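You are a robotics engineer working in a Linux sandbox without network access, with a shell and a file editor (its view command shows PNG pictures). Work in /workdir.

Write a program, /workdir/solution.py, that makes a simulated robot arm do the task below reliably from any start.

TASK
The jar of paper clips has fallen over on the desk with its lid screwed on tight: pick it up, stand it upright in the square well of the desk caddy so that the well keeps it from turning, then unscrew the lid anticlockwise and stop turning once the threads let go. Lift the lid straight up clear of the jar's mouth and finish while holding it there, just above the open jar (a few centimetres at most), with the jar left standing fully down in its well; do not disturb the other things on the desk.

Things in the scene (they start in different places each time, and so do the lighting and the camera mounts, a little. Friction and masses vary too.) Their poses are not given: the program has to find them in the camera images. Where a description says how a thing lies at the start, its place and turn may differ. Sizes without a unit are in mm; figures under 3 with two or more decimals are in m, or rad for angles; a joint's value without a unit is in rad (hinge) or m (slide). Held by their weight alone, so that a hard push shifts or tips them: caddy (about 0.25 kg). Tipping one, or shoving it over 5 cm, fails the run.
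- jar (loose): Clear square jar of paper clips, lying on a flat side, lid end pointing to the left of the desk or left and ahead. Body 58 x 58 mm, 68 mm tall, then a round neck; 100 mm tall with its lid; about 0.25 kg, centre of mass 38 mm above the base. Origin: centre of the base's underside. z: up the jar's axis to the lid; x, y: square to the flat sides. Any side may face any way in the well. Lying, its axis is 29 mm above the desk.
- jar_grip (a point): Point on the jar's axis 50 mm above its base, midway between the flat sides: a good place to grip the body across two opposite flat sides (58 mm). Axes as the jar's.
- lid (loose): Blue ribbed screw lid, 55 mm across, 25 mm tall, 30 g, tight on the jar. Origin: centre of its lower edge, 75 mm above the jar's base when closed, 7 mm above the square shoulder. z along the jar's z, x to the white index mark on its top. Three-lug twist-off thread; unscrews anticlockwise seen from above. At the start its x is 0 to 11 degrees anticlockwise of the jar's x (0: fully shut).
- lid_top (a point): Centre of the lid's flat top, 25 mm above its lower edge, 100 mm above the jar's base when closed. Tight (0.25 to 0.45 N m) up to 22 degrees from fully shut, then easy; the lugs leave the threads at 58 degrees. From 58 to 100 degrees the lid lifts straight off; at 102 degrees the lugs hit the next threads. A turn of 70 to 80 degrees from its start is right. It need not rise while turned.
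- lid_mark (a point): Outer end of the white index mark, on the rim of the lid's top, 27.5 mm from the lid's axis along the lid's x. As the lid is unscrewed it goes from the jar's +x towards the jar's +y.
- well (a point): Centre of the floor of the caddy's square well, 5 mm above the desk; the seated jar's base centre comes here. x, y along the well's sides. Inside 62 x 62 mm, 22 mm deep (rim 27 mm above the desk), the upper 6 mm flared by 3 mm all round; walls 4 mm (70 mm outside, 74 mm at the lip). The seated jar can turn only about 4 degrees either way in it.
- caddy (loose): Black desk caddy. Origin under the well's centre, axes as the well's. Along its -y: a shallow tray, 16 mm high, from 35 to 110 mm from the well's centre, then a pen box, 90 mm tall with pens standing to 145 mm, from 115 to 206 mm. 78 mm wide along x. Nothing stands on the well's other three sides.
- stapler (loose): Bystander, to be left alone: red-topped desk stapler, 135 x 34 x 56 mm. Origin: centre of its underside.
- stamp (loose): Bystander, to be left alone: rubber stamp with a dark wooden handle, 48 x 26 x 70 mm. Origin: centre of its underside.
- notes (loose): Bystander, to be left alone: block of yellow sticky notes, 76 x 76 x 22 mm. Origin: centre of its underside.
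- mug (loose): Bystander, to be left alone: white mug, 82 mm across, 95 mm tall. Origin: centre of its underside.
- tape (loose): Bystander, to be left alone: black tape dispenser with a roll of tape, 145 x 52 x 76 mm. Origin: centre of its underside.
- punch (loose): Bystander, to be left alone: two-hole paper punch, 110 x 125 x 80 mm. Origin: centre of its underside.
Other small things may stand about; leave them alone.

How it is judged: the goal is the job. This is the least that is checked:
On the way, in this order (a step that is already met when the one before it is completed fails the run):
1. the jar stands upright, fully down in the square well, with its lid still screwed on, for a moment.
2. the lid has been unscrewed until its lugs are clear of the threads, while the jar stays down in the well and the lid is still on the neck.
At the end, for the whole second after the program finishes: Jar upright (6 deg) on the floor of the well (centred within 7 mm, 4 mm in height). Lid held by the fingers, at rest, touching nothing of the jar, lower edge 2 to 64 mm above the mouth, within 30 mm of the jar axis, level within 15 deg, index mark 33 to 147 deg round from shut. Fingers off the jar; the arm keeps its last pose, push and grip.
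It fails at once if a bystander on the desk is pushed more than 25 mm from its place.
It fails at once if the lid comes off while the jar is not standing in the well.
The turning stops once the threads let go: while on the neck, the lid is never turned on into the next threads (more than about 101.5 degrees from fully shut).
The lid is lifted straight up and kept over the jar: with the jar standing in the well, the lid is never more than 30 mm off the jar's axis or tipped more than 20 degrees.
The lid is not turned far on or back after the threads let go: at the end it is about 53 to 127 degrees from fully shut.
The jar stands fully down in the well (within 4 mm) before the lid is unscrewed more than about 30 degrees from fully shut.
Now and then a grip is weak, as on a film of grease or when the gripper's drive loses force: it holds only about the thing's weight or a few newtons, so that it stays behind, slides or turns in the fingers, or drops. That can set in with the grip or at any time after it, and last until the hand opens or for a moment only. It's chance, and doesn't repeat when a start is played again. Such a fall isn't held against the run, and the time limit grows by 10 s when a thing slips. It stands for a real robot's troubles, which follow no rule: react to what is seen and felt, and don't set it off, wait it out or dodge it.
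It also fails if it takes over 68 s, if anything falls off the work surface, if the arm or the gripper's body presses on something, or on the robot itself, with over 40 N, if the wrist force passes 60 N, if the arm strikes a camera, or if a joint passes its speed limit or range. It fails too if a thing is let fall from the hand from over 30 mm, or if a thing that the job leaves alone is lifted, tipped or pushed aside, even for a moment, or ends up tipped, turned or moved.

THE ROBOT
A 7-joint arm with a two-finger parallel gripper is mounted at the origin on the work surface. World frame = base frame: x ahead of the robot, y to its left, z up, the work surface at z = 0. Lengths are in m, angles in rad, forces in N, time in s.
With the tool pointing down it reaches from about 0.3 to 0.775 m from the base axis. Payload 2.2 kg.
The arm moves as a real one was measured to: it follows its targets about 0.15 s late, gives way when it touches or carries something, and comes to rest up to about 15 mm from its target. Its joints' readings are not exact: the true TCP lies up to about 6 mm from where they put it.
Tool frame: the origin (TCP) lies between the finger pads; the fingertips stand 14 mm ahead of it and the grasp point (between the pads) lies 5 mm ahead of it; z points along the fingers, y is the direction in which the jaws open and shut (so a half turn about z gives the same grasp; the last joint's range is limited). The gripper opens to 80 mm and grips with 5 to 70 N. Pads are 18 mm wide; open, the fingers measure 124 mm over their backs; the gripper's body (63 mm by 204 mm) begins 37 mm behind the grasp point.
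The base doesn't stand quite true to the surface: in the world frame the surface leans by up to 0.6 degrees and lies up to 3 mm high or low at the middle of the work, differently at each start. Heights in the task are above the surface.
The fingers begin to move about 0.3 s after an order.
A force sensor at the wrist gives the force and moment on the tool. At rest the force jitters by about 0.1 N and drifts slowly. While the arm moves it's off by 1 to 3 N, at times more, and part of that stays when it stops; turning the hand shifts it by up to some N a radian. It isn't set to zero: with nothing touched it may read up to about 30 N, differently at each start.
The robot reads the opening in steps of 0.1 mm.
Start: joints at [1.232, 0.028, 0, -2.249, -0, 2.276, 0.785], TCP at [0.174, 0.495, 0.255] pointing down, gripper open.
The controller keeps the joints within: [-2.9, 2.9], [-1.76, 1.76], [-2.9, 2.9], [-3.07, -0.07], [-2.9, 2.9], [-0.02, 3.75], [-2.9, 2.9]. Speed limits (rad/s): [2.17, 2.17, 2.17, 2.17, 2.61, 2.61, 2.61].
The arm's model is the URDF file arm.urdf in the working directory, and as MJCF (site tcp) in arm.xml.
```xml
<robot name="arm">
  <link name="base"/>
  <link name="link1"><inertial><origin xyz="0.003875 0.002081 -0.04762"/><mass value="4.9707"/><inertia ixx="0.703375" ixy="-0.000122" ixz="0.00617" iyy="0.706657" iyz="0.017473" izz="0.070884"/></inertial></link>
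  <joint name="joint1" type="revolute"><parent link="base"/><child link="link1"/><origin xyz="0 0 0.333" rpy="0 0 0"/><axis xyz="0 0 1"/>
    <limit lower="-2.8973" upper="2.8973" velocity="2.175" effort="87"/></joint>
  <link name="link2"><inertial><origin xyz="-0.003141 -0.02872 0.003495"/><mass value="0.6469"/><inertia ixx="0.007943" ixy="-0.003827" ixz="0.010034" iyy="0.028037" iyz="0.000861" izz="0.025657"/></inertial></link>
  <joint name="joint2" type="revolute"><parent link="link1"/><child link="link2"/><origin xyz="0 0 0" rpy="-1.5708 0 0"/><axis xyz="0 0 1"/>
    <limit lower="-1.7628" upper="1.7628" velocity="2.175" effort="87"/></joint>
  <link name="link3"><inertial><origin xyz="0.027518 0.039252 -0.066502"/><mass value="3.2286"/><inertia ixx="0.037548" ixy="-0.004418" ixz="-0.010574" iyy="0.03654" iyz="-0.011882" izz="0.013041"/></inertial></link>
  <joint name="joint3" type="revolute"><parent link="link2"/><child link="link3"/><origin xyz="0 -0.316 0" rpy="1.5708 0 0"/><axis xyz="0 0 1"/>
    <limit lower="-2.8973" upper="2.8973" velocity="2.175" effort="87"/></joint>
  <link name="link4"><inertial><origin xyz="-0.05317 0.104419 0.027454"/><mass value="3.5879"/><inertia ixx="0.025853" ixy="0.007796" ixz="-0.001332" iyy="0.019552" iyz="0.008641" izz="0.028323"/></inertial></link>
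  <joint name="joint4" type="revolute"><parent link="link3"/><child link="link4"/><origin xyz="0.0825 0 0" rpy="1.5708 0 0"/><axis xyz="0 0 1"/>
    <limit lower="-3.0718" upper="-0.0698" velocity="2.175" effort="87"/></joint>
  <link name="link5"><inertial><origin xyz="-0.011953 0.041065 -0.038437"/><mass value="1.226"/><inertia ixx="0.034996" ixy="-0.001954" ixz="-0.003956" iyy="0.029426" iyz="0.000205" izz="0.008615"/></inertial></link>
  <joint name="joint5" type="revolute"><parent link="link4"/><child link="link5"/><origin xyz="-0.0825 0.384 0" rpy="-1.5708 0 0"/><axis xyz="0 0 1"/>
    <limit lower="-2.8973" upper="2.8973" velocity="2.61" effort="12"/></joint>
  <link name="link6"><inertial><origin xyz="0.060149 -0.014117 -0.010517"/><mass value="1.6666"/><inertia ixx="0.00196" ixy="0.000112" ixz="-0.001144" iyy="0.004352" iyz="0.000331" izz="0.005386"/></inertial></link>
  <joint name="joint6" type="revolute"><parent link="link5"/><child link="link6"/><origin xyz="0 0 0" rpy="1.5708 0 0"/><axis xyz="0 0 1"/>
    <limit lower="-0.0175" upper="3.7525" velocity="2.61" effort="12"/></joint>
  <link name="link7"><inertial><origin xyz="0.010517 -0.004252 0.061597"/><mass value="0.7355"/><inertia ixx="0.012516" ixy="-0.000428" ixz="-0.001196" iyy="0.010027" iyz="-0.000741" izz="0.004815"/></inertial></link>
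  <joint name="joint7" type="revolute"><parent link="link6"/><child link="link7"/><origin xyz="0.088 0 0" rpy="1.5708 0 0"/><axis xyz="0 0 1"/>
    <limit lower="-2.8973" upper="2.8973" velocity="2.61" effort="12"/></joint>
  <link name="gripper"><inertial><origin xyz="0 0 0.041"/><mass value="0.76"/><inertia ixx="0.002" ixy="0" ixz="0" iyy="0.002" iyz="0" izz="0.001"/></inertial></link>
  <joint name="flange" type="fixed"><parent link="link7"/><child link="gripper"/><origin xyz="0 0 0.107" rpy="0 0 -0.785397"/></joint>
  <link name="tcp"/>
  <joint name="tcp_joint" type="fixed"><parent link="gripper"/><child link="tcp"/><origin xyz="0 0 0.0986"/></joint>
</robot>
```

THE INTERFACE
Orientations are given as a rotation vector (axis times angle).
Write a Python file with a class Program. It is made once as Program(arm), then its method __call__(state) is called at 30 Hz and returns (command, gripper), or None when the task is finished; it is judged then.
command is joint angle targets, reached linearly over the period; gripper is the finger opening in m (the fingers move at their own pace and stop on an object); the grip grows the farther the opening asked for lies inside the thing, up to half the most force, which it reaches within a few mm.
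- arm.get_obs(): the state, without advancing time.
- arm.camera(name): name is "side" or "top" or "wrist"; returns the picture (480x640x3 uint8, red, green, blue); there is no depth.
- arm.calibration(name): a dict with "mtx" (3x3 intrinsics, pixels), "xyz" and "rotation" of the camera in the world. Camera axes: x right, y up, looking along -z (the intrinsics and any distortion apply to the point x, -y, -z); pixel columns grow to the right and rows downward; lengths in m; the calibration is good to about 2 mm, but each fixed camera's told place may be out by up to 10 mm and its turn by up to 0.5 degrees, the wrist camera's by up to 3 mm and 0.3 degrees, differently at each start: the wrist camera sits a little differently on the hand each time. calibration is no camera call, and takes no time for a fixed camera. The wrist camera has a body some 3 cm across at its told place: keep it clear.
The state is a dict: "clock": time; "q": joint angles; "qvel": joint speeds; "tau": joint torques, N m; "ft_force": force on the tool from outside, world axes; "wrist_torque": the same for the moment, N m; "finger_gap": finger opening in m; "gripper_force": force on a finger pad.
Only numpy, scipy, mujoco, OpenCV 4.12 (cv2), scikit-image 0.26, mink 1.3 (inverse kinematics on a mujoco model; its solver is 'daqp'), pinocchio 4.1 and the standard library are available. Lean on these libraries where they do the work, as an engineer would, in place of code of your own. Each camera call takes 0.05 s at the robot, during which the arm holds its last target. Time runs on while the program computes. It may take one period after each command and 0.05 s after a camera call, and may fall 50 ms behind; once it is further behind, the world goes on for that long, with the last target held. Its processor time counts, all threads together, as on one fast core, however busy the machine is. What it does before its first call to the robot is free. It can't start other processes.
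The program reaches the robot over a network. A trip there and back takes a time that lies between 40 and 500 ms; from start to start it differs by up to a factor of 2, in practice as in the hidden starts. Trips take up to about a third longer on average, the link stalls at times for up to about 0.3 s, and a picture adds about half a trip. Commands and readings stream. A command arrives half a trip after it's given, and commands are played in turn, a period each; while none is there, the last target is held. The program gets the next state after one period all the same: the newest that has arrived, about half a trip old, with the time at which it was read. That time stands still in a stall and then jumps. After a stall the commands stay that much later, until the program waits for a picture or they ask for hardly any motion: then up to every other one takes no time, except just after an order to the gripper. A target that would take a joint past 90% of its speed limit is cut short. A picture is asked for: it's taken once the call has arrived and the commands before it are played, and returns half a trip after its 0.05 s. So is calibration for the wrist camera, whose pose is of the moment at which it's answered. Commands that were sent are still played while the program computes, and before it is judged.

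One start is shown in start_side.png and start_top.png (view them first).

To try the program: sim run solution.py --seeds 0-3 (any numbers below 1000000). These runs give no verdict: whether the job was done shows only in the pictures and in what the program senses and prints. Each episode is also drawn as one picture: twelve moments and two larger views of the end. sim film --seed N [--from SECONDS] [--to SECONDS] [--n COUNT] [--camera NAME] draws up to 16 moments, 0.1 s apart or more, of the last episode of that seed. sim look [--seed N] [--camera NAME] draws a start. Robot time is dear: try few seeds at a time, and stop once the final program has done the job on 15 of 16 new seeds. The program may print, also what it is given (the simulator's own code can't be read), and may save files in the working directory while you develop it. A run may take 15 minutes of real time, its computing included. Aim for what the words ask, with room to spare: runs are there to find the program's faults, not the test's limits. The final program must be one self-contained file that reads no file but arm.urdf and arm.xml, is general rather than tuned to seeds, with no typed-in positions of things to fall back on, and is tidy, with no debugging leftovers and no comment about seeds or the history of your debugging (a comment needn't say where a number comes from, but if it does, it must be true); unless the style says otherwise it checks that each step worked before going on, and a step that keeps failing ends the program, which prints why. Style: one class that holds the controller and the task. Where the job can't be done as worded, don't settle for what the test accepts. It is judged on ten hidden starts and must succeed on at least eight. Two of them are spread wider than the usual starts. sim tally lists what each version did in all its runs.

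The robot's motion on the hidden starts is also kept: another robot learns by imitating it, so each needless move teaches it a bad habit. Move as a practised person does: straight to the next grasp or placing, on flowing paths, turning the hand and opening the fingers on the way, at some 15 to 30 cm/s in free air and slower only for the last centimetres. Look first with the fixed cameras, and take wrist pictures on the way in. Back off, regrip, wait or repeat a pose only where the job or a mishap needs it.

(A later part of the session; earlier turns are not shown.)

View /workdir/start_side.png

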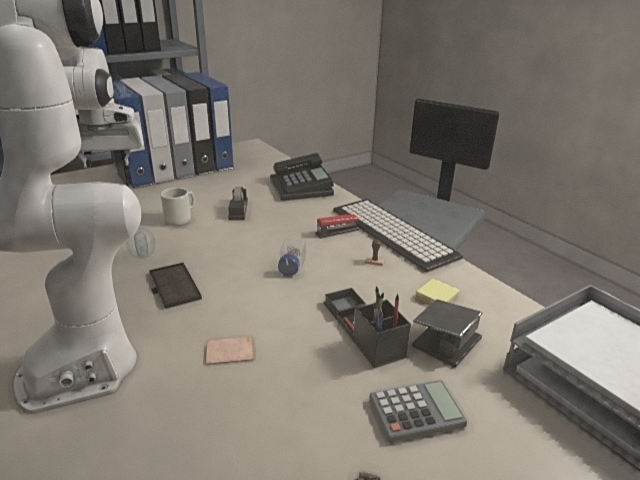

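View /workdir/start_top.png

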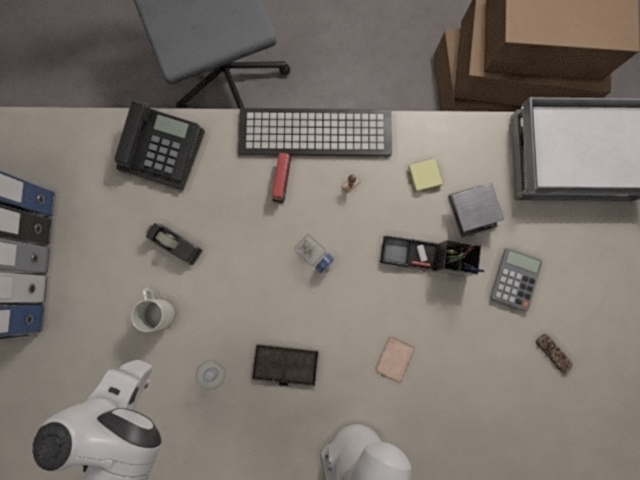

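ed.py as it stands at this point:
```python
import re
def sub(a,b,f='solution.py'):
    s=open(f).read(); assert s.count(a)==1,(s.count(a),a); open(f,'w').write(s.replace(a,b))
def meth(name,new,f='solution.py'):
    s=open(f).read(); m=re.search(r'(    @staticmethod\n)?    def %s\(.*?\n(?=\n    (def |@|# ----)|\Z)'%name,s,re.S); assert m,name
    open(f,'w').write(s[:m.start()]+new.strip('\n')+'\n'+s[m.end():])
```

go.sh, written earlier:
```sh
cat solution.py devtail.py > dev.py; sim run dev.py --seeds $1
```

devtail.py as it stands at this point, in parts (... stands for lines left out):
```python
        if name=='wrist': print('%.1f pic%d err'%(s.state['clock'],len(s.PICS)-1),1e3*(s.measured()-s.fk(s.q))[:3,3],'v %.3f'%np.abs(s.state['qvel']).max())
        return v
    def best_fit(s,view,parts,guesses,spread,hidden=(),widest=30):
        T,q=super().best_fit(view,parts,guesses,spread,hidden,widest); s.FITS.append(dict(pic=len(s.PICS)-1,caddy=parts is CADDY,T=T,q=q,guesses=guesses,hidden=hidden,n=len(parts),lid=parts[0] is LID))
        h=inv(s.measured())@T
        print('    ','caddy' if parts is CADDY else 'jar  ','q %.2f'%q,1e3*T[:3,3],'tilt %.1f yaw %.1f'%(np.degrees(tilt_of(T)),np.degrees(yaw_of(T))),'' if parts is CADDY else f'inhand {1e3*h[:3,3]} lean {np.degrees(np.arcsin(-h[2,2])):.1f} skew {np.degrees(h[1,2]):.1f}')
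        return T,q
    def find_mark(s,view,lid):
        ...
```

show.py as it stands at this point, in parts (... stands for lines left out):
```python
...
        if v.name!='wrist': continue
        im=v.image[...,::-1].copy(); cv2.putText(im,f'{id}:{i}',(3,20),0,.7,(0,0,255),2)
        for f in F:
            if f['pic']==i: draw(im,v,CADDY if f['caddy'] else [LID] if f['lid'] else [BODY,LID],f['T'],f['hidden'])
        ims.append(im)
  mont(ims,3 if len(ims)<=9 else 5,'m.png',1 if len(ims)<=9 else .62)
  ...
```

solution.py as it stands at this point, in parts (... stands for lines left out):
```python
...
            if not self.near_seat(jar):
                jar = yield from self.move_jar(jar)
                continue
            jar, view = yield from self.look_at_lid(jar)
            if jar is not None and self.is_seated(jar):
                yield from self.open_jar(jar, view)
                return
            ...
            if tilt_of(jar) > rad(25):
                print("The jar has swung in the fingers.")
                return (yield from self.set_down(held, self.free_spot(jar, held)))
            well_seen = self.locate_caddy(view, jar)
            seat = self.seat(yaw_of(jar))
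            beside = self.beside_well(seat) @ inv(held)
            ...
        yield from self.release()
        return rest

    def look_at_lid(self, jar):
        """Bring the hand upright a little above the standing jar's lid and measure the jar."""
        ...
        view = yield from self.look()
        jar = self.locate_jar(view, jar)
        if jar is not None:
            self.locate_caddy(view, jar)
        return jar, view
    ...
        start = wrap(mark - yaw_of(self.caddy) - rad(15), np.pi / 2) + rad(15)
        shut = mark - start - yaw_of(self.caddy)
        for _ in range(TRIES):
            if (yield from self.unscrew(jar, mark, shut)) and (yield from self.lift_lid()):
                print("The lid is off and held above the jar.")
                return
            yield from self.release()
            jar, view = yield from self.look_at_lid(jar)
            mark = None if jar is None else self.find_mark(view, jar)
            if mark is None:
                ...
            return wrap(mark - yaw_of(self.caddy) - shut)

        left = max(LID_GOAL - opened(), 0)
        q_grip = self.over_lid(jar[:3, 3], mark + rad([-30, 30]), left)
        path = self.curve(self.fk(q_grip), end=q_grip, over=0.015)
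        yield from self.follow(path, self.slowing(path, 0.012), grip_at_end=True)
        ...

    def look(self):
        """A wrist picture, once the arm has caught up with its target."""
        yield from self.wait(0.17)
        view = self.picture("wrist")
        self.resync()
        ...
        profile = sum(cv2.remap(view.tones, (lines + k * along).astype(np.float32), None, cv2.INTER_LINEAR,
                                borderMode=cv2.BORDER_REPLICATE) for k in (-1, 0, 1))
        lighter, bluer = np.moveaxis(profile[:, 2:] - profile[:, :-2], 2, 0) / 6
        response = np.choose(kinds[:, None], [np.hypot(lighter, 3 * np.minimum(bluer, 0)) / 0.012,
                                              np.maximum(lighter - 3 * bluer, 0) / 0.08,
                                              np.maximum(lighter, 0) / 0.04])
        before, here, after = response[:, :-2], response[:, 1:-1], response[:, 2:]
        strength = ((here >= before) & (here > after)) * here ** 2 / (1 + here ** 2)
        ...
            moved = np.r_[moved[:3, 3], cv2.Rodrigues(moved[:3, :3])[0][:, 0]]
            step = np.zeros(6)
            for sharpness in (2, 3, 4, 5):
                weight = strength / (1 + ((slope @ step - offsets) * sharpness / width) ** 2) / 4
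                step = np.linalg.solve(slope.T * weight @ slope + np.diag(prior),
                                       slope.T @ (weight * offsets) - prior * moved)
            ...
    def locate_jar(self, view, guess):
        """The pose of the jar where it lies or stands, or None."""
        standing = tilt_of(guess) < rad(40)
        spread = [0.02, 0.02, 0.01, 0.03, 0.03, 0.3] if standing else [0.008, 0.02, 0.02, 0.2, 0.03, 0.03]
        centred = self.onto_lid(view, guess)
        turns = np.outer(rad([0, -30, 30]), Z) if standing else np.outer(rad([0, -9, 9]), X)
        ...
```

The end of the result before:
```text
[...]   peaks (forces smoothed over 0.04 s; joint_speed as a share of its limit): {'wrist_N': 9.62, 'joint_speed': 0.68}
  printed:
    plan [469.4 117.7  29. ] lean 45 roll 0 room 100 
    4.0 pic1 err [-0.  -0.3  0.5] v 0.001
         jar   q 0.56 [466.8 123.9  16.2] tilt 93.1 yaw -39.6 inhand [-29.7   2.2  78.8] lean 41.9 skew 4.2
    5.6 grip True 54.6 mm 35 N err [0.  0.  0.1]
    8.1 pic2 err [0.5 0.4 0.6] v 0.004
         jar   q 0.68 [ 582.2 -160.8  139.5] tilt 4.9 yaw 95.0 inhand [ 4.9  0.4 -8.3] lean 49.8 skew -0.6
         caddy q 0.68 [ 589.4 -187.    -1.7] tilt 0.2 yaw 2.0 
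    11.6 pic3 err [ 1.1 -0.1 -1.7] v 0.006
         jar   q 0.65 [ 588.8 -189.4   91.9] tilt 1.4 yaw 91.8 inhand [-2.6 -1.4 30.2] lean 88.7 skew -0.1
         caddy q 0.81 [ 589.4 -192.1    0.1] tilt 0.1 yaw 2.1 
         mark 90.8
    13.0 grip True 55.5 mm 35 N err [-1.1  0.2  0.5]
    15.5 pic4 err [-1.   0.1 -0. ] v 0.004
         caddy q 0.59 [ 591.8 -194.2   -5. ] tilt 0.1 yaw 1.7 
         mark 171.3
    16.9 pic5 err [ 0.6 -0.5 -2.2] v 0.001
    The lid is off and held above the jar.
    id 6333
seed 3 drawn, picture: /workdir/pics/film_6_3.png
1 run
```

```bash
cd /workdir; cp m2.png m3.png; python show.py 6333
```

View /workdir/m.png

View /workdir/m2.png

View /workdir/pics/film_6_3.png

View /workdir/m3.png

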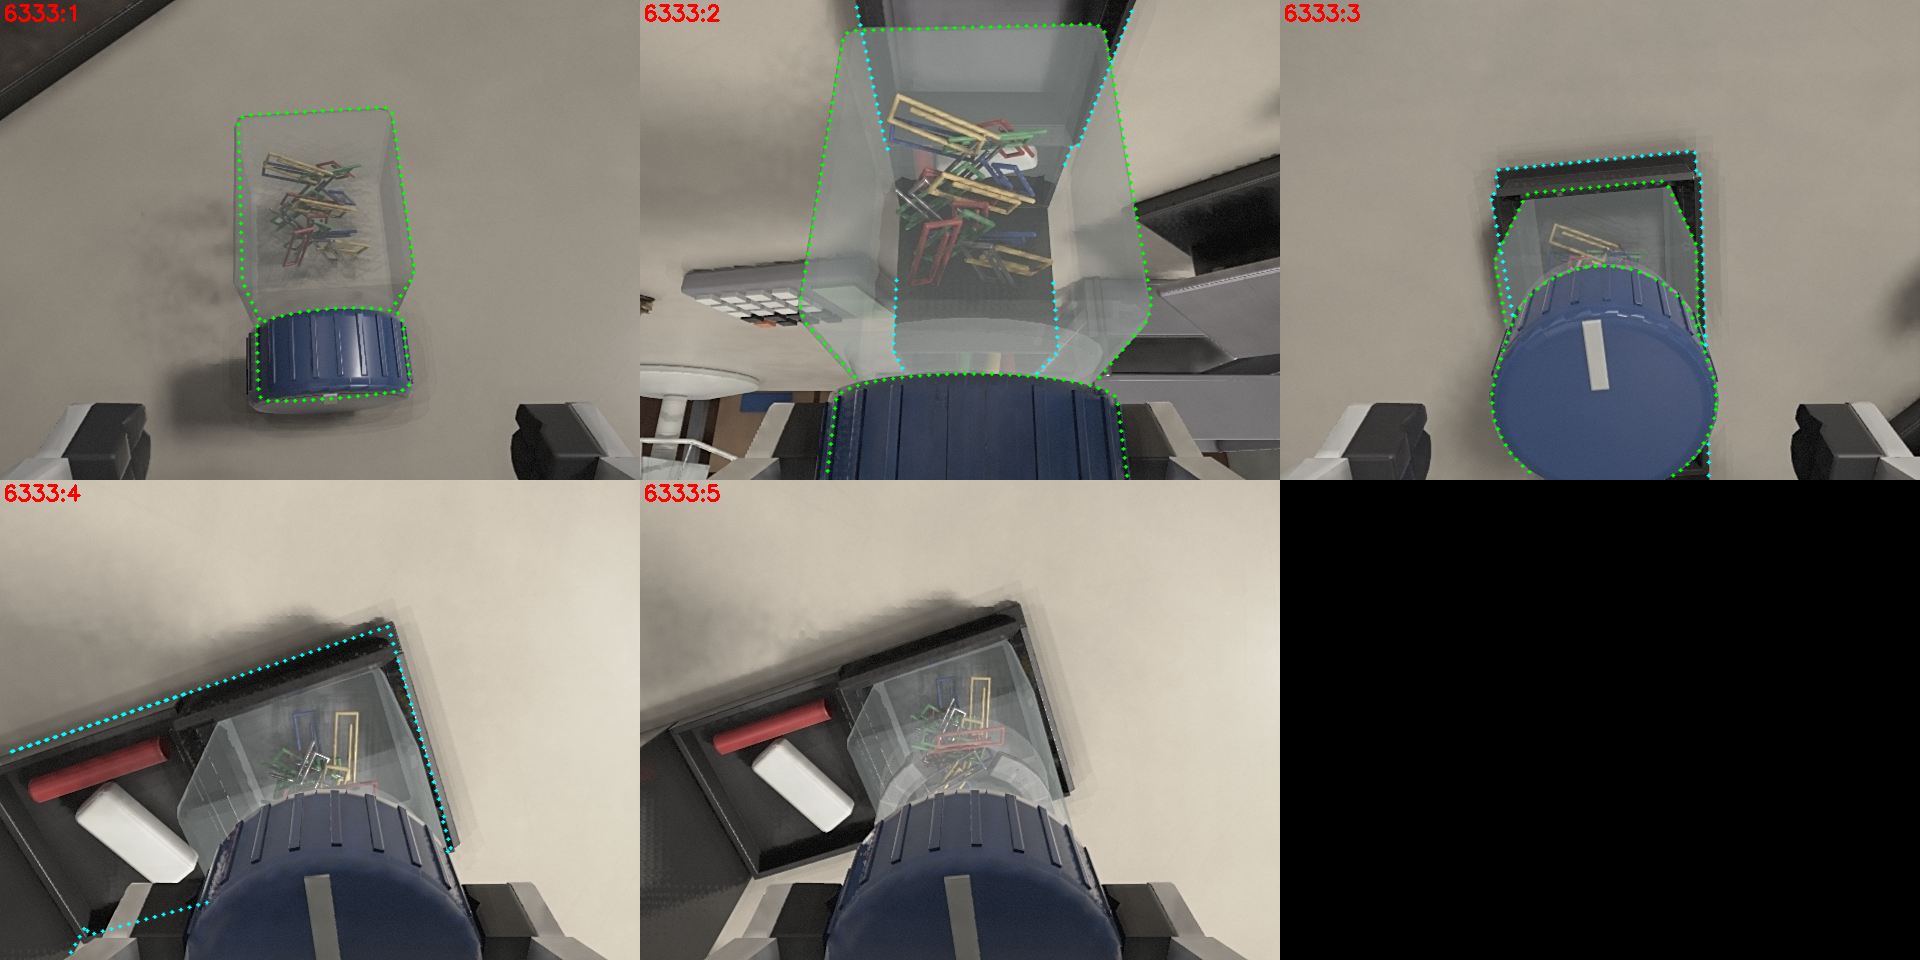

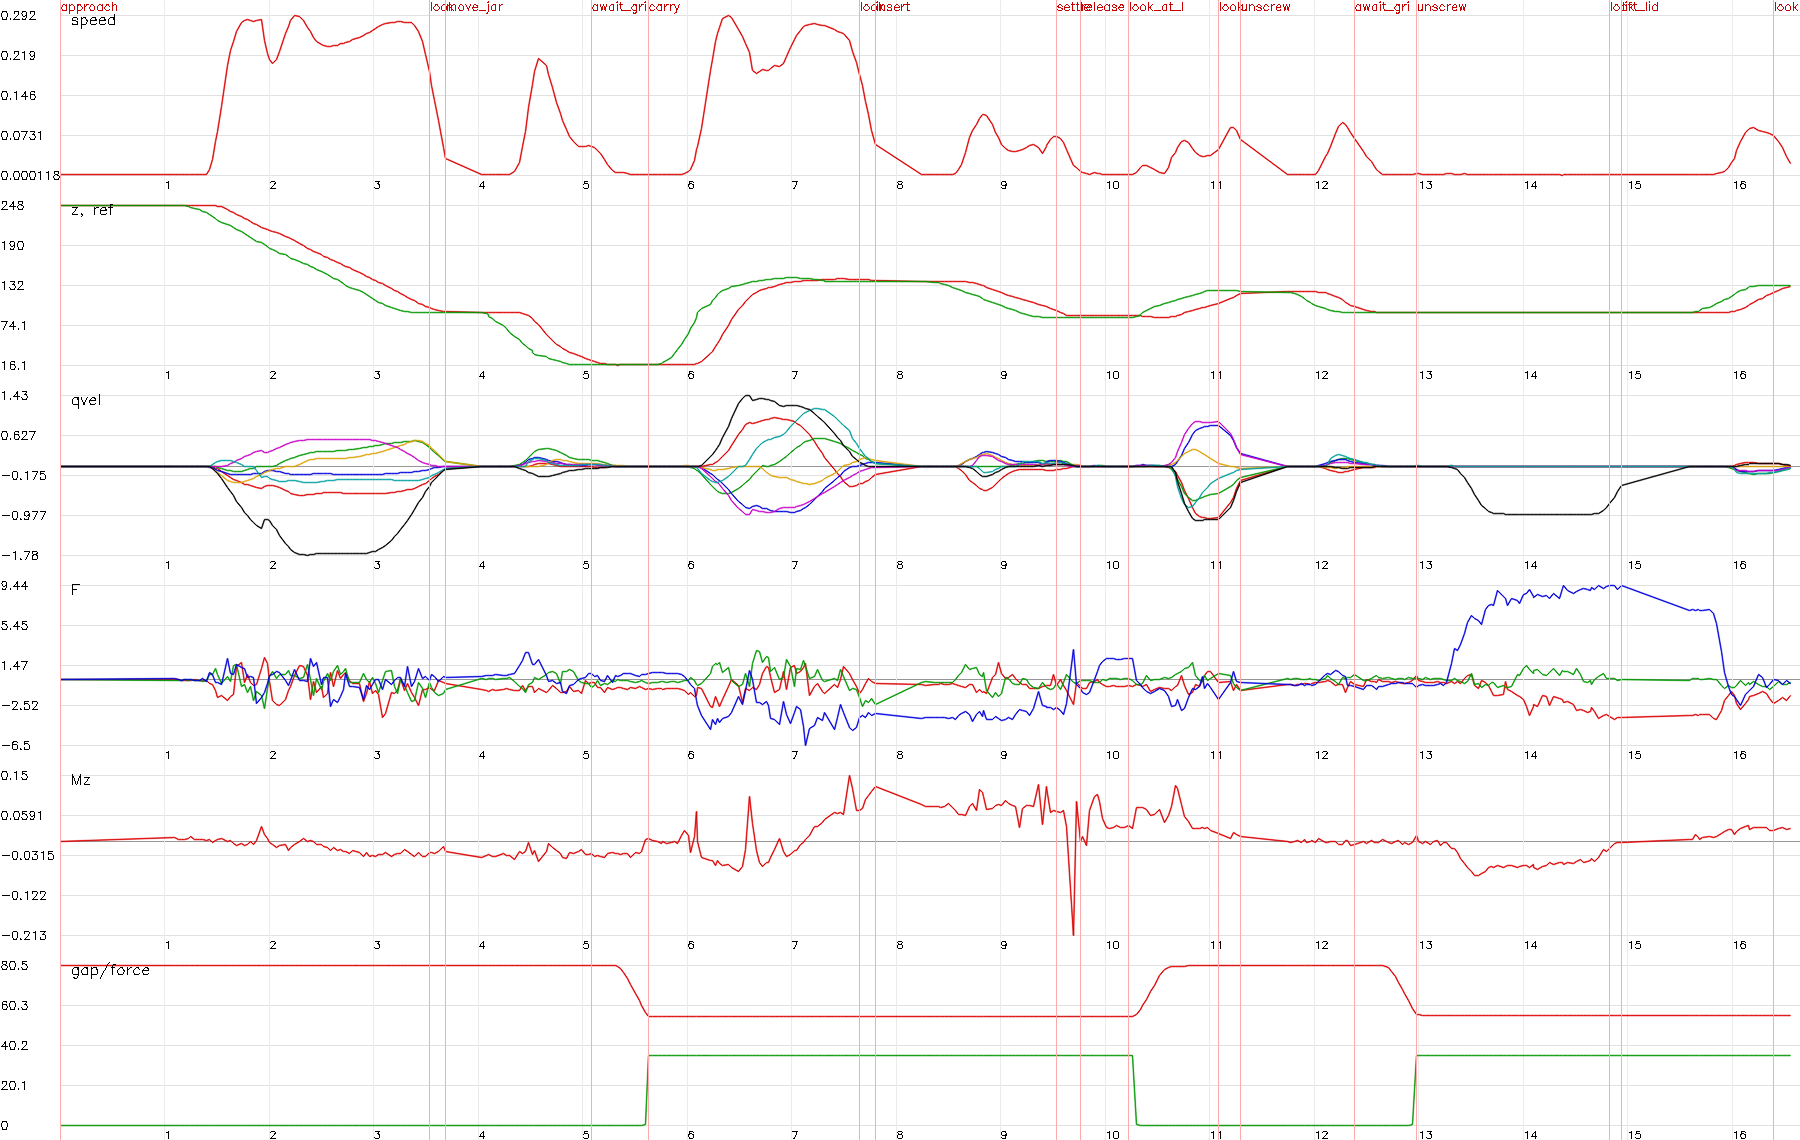

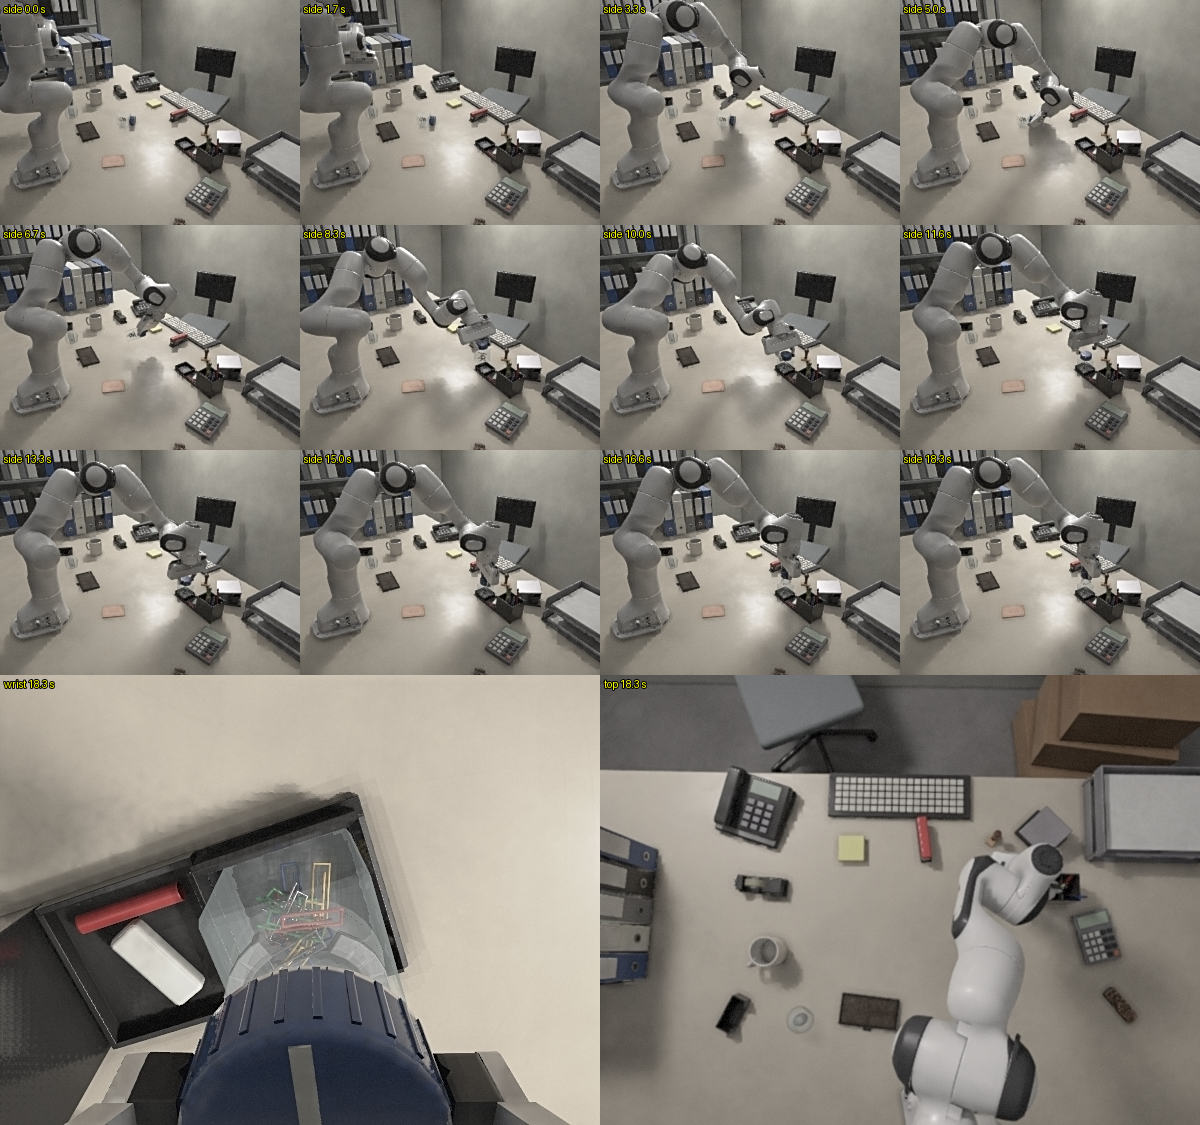

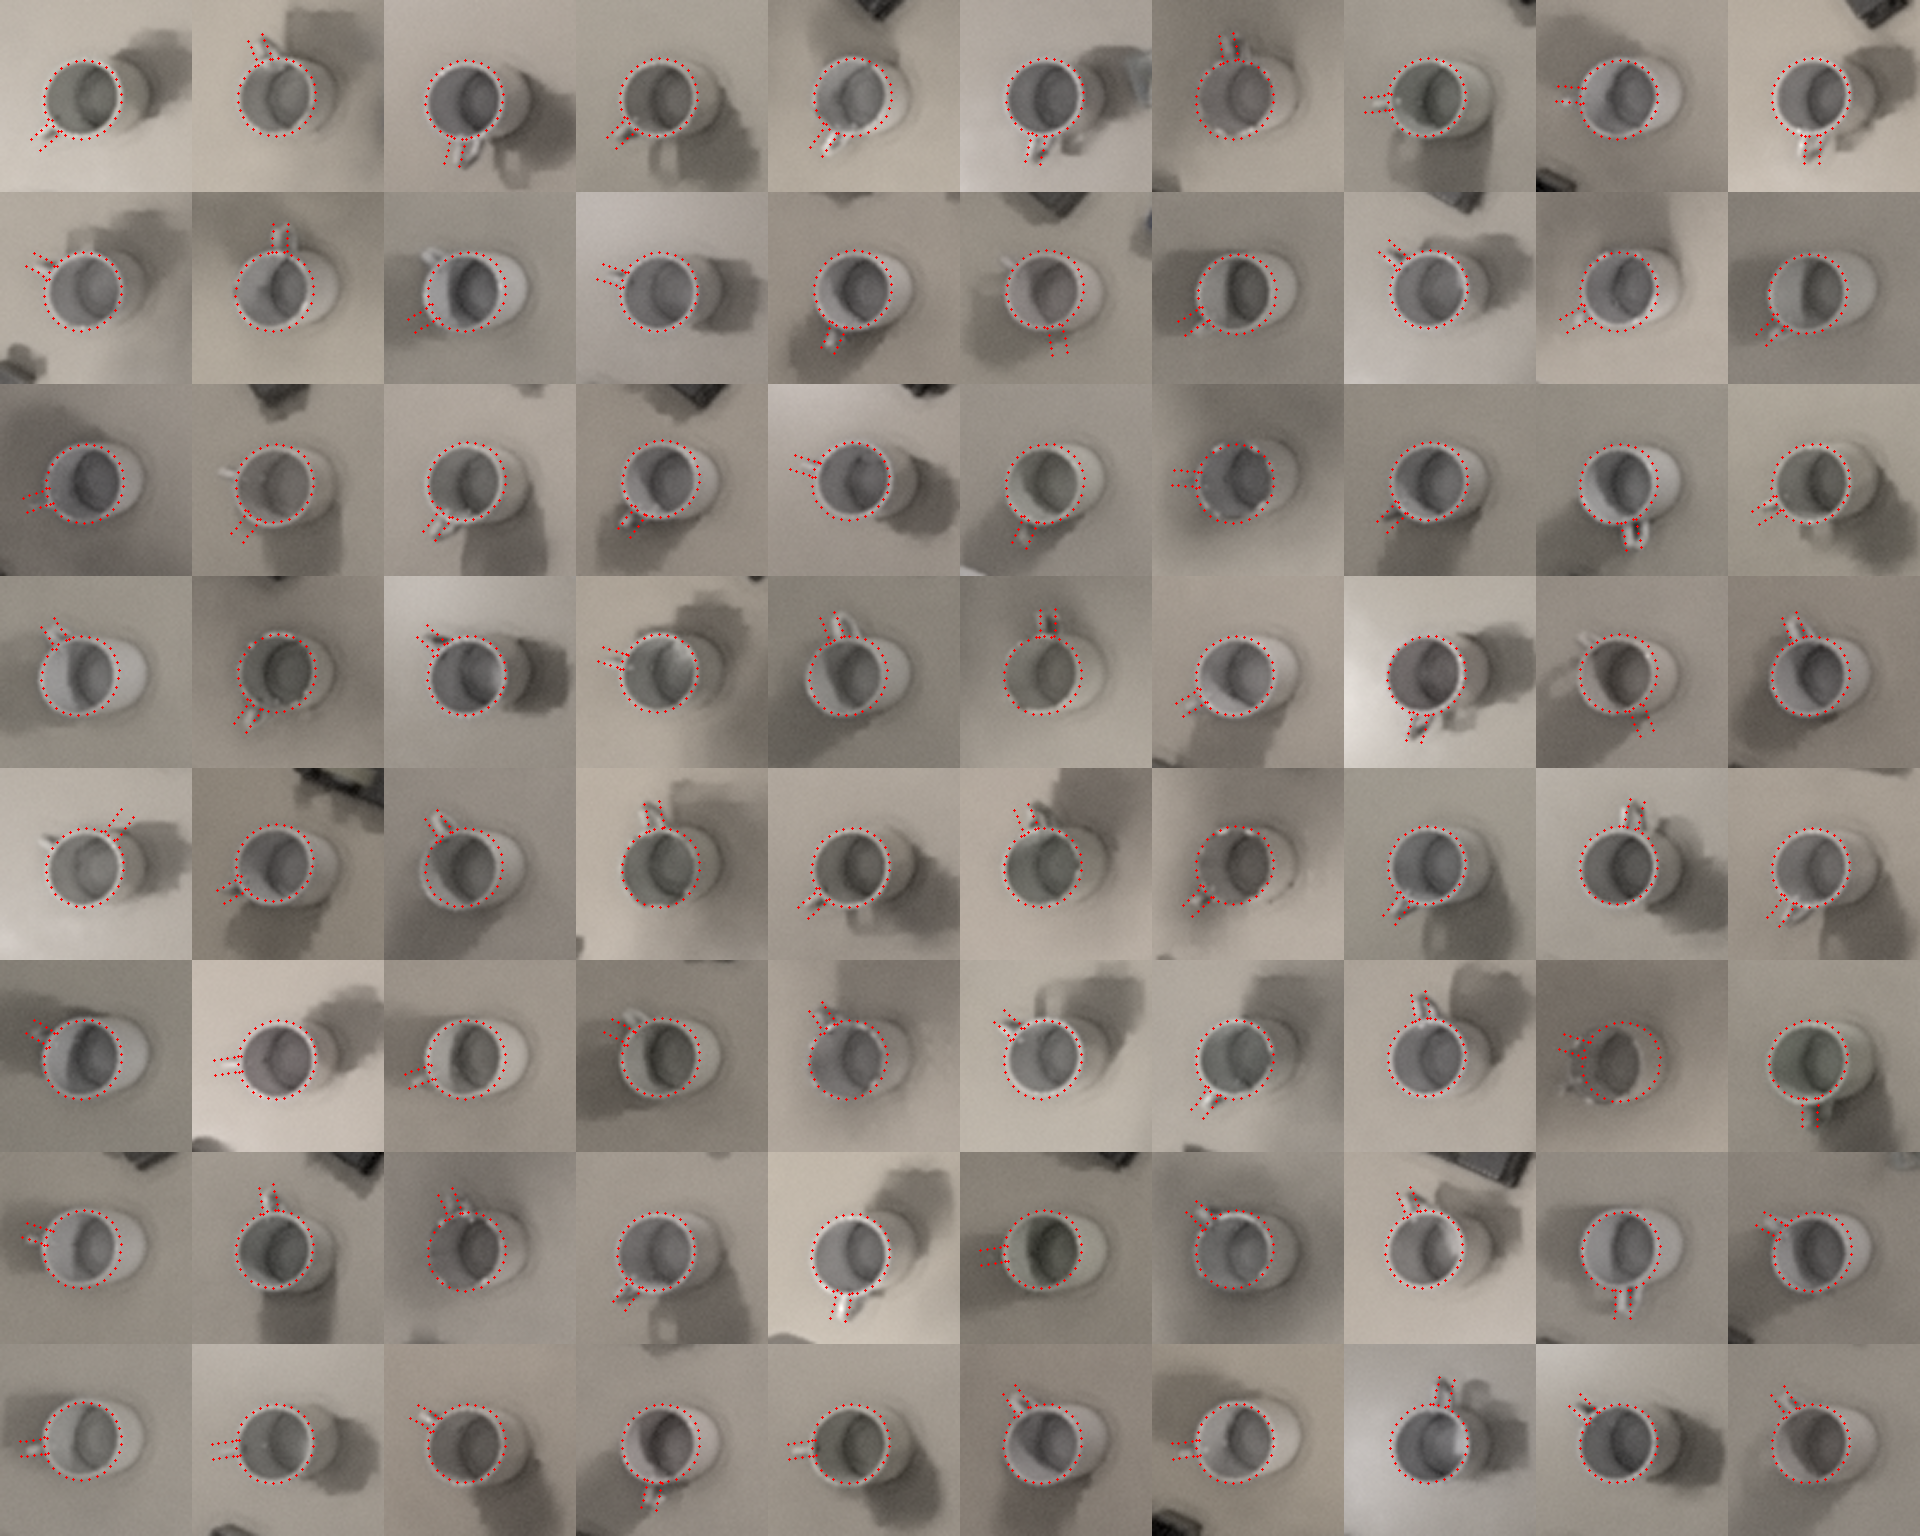

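```bash
cd /workdir; python - <<'E'
from ed import *
sub("""        response = np.choose(kinds[:, None], [np.hypot(lighter, 3 * np.minimum(bluer, 0)) / 0.012,
                                              np.maximum(lighter - 3 * bluer, 0) / 0.08,
""","""        beyond = ndimage.shift(profile[:, 1:-1, 1] / 3, (0, -3), order=0, mode="nearest")
        off_lid = np.clip((0.2 - beyond) / 0.15, 0, 1)
        response = np.choose(kinds[:, None], [np.hypot(lighter, 3 * np.minimum(bluer, 0)) / 0.012,
                                              np.maximum(lighter - 3 * bluer, 0) / 0.08 * off_lid,
""")
sub("weight = strength / (1 + ((slope @ step - offsets) * sharpness / width) ** 2) / 4","weight = strength / (width ** 2 + ((slope @ step - offsets) * sharpness) ** 2)")
sub("[0.008, 0.02, 0.02, 0.2, 0.03, 0.03]","[0.003, 0.02, 0.02, 0.2, 0.015, 0.015]")
sub("[0.02, 0.02, 0.01, 0.03, 0.03, 0.3]","[0.02, 0.02, 0.005, 0.02, 0.02, 0.3]")
meth('locate_caddy','''
    def locate_caddy(self, view, jar, rough=False):
        """Update the caddy's pose from a picture with the jar in front. Returns whether it was seen."""
        hidden = [hull_of(view, apply(jar, part)) for part in (LID, CLIPS)] + self.fingers(view)
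        level = pose(self.caddy[:3, 3], Z * yaw_of(self.caddy))
        if rough:
            guesses = [level @ pose(shift) for shift in 0.014 * np.array([0 * X, X, -X, Y, -Y])]
        else:
            guesses = [level @ pose(turn=Z * turn) for turn in rad([0, 8, 18, 30])]
        shift = 0.02 if rough else 0.005
        caddy, quality = self.best_fit(view, CADDY, guesses, [shift, shift, 0.003, 0.01, 0.01, 0.05], hidden, 40)
        if quality > 0.4:
            self.caddy = caddy
        return quality > 0.4

    def fingers(self, view):
        """The parts of a wrist picture that the fingers cover."""
        reach = self.state["finger_gap"] / 2 + np.array([0, 0.022])
        return [hull_of(view, apply(self.measured(), grid([-0.01, 0.011], side * reach, [-0.03, 0.011])))
                for side in (-1, 1)]
''')
sub("well_seen = self.locate_caddy(view, jar)","well_seen = self.locate_caddy(view, jar, rough=True)")
meth('look_at_lid','''
    def look_at_lid(self, jar, yaw):
        """Bring the hand upright a little above the standing jar's lid and measure the jar."""
        self.opening = OPEN
        q_above = self.over_lid(jar[:3, 3] + 0.033 * Z, yaw, 0, LID_GOAL)
        yield from self.follow(self.transit(q_above, rise=0.02), FAST)
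        view = yield from self.look()
        found = self.locate_jar(view, jar)
        self.locate_caddy(view, jar if found is None else found)
        return found, view
''')
sub("jar, view = yield from self.look_at_lid(jar)\n            if jar is not","jar, view = yield from self.look_at_lid(jar, self.camera_bearing())\n            if jar is not")
sub("jar, view = yield from self.look_at_lid(jar)\n            mark","jar, view = yield from self.look_at_lid(jar, mark)\n            mark")
sub("self.over_lid(jar[:3, 3], mark + rad([-30, 30]), left)","self.over_lid(jar[:3, 3], mark, rad(30), left)")
meth('over_lid','''
    def camera_bearing(self):
        """The direction in which the wrist camera would lie if the hand were upright."""
        hand = self.fk(self.q)
        return np.arctan2(hand[0, 1], -hand[1, 1])

    def over_lid(self, place, bearing, leeway, turn):
        """Joints for the upright hand at place, with room for the last joint to make the turn.

        The camera is kept within leeway of the bearing where it can be, and else as near as can be.
        """
        bearing += np.clip(wrap(self.camera_bearing() - bearing), -leeway, leeway)
        for give in (0, -0.6, 0.6):
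            q = self.reach(pose(place, Z * (bearing + give)) @ grip(np.pi / 2), self.q)
            if q is not None:
                q[6] = max(q[6], self.model.jnt_range[6, 0] + 0.2 + turn)
                return q
        raise Failure("the arm cannot reach over the well")
''')
sub("(yield from self.lift_lid()):","(yield from self.lift_lid(jar)):")
meth('lift_lid','''
    def lift_lid(self, jar):
        """Raise the lid straight up and check that it came, and that the jar did not."""
        low = self.q
        held = inv(self.measured()) @ pose(jar[:3, 3], Z * self.camera_bearing())
        path = self.curve(pose(LID_LIFT * Z) @ self.fk(low))
        for _ in range(3):
            yield from self.follow(path, 0.09, stop_if=self.hand_empty)
            view = yield from self.look()
            if self.hand_empty():
                print("The lid slipped out of the fingers.")
                return False
            hand = self.measured()
            if self.jar_came_up(view, jar, hand @ held):
                print("The jar came up with the lid.")
                yield from self.follow(self.curve(None, end=low), SLOW)
                return False
            lid = self.locate_lid(view, hand @ held)
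            if lid[2, 3] - jar[2, 3] > LID_LIFT - 0.01 and tilt_of(lid) < rad(9):
                return True
            print("The lid has shifted in the fingers.")
            held = inv(hand) @ lid
            path = self.curve(pose(jar[:3, 3] + LID_LIFT * Z, Z * yaw_of(lid)) @ inv(held))
        raise Failure("the lid cannot be held level above the jar")
''')
sub("""    def fingers(""",'''    def locate_lid(self, view, guess):
        """The pose of the loose lid in the fingers; the guess stands unless another fits clearly better."""
        hidden, spread = self.fingers(view), [0.003, 0.003, 0.003, 0.03, 0.05, 0.01]
        kept = self.best_fit(view, [LID], [guess], spread, hidden)
        guesses = [guess @ pose(-drop * Z, Y * tip) for drop, tip in grid([0, 0.008, 0.016], rad([-20, 0, 20]))]
        moved = self.best_fit(view, [LID], guesses, spread, hidden)
        return moved[0] if moved[1] > kept[1] + 0.15 else kept[0]

    def jar_came_up(self, view, jar, lid):
        """Whether the jar's body fits the picture better under the raised lid than in the well."""
        hidden = self.fingers(view) + [hull_of(view, apply(lid, LID * [1.06, 1.06, 1]))]
        down, up = (self.best_fit(view, [BODY], [pose(z * Z) @ jar], [0.003, 0.003, 0.001, 0.01, 0.01, 0.06], hidden)[1]
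                    for z in (0, lid[2, 3] - jar[2, 3]))
        return up > down + 0.1

    def fingers(''')
sub("yield from self.wait(0.17)","yield from self.wait(0.13)")
sub("lid=parts[0] is LID))","lid=parts[0] is LID,spread=spread,widest=widest))",'devtail.py')
sub("[LID] if f['lid'] else [BODY,LID]","[LID] if f['lid'] else [BODY] if f['n']==1 else [BODY,LID]",'show.py')
sub("'caddy' if parts is CADDY else 'jar  '","'caddy' if parts is CADDY else 'jar  ' if len(parts)==2 else 'lid  ' if parts[0] is LID else 'body '",'devtail.py')
E
cat > t6.py <<'E'
from show import *
import time
np.set_printoptions(precision=1,suppress=True,linewidth=170)
rng=np.random.default_rng(0); P=Program(None)
for id in sys.argv[1:]:
    L,V,F=load(id); f=F[0]; v=V[f['pic']]; g0=f['guesses'][0]; P.state=v.st
    T=P.locate_jar(v,g0); base=lying(T[:3,3]*[1,1,0]+JAR_HALF*Z,np.arctan2(T[1,2],T[0,2])); E=[]; t=time.time()
    for k in range(20):
        g=pose(np.r_[rng.uniform(-.012,.012,2),0])@base@pose(turn=X*rng.uniform(-.17,.17)); r=P.locate_jar(v,g); E.append(99 if r is None else 1e3*norm((r-T)[:3,3]))
    print(id,1e3*T[:3,3],np.sort(E)[[5,10,15,17,18,19]],round((time.time()-t)/20,3))
E
python t6.py 6333; sh go.sh 10-11
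```

```text
6333 [468.7 119.   26.3] [0. 0. 0. 0. 0. 0.] 0.019
seed 10: ran (25.31 s, 1.07 s of it while the program computed)
  peaks (forces smoothed over 0.04 s; joint_speed as a share of its limit): {'wrist_N': 8.77, 'joint_speed': 0.68}
  printed:
    plan [640.2  29.1  29. ] lean 0 roll -0 room 57 SHIFT
    4.3 pic1 err [ 0.3 -0.2 -0.1] v 0.002
         jar   q 0.70 [647.1  26.9  31.3] tilt 89.6 yaw 118.0 inhand [65.  -4.4 86. ] lean 0.1 skew -5.8
    6.0 grip True 57.8 mm 35 N err [ 0.8 -0.4 -0.2]
    plan [580.2  89.1  29. ] lean 45 roll 0 room 36 
    11.1 pic2 err [-0.2  0.3  0.5] v 0.009
         jar   q 0.70 [576.1  84.   28.3] tilt 89.4 yaw 128.4 inhand [-27.2  -6.3  64.1] lean 45.6 skew -0.5
    12.8 grip True 55.3 mm 19 N err [-0.1  0.3  0.4]
    15.2 pic3 err [ 1.5  0.3 -1.4] v 0.003
         jar   q 0.79 [454.1  65.3 133.4] tilt 0.8 yaw 84.8 inhand [ 0.1 -1.7  2.3] lean 45.6 skew -0.5
         caddy q 0.64 [454.7  30.7   3. ] tilt 0.1 yaw -4.0 
    18.8 pic4 err [ 1.4  0.  -1.1] v 0.002
         jar   q 0.70 [455.3  32.   94.3] tilt 1.3 yaw 86.3 inhand [ 1.4 -1.2 33.1] lean 88.9 skew 0.5
         caddy q 0.81 [453.5  31.7   2.4] tilt 0.1 yaw -3.9 
         mark 93.4
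    20.2 grip True 55.1 mm 35 N err [0.8 0.2 0.4]
    22.5 pic5 err [ 1.5  0.1 -0.2] v 0.003
         caddy q 0.88 [455.8  30.6   2.3] tilt 0.2 yaw -3.8 
         mark 171.6
    23.9 pic6 err [ 0.1 -0.2 -1.6] v 0.001
         body  q 0.82 [455.4  30.3  94.7] tilt 1.3 yaw 86.6 inhand [ 0.7 -2.  37.9] lean 88.9 skew 1.1
         body  q 0.38 [456.   32.2 132.7] tilt 1.2 yaw 86.6 inhand [ 0.9 -0.1 -0.2] lean 89.0 skew 1.0
         lid   q 0.58 [455.5  30.8 134. ] tilt 0.8 yaw 160.3 inhand [ 0.9 -1.6 -1.5] lean 89.2 skew -0.2
         lid   q 0.58 [455.5  30.8 134. ] tilt 0.8 yaw 160.3 inhand [ 0.9 -1.6 -1.5] lean 89.2 skew -0.2
    The lid is off and held above the jar.
    id 4485
seed 11: ran (18.08 s, 0.96 s of it while the program computed)
  peaks (forces smoothed over 0.04 s; joint_speed as a share of its limit): {'wrist_N': 7.09, 'joint_speed': 0.59}
  printed:
    plan [579.2 262.6  29. ] lean 31 roll -12 room 22 
    3.7 pic1 err [ 0.9  0.7 -0.4] v 0.001
         jar   q 0.71 [589.7 269.   26.7] tilt 90.0 yaw 66.5 inhand [-15.5  -1.4  77.6] lean 30.9 skew -1.9
    5.4 grip True 55.7 mm 35 N err [0.6 0.4 0.3]
    8.1 pic2 err [ 1.  -0.9  0.6] v 0.001
         jar   q 0.60 [ 557.4 -197.7  139. ] tilt 3.7 yaw 93.4 inhand [-2.7 -0.7  0.7] lean 34.2 skew -1.4
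         caddy q 0.74 [ 572.3 -230.2    0.9] tilt 0.1 yaw 4.6 
    11.9 pic3 err [ 1.8 -0.5 -1.6] v 0.007
         jar   q 0.64 [ 572.6 -232.4   91.2] tilt 0.6 yaw 94.6 inhand [-2.  -1.3 33.7] lean 89.3 skew -0.0
         caddy q 0.81 [ 572.4 -235.8    0.3] tilt 0.1 yaw 4.5 
         mark 110.8
    13.3 grip True 54.8 mm 35 N err [-1.1  0.3  0.3]
    15.3 pic4 err [-1.3  0.6 -5.7] v 0.003
         caddy q 0.66 [ 575.6 -234.5   -2. ] tilt 0.1 yaw 5.3 
         mark -175.1
    16.6 pic5 err [ 0.5 -0.3 -2. ] v 0.001
         body  q 0.73 [ 574.  -234.6   91.1] tilt 0.5 yaw 96.1 inhand [-3.4 -0.6 32.4] lean 89.5 skew -0.5
         body  q 0.39 [ 572.4 -230.8  129.2] tilt 0.7 yaw 93.7 inhand [ 0.3  1.5 -5.7] lean 89.3 skew -0.6
         lid   q 0.58 [ 573.3 -232.8  129.7] tilt 0.6 yaw 142.5 inhand [-1.6  0.3 -6.3] lean 89.5 skew -0.3
         lid   q 0.58 [ 573.3 -232.8  129.7] tilt 0.6 yaw 142.5 inhand [-1.6  0.3 -6.3] lean 89.5 skew -0.3
    The lid is off and held above the jar.
    id 10491
seed 10 drawn, picture: /workdir/pics/film_8_10.png
seed 11 drawn, picture: /workdir/pics/film_8_11.png
2 run
```

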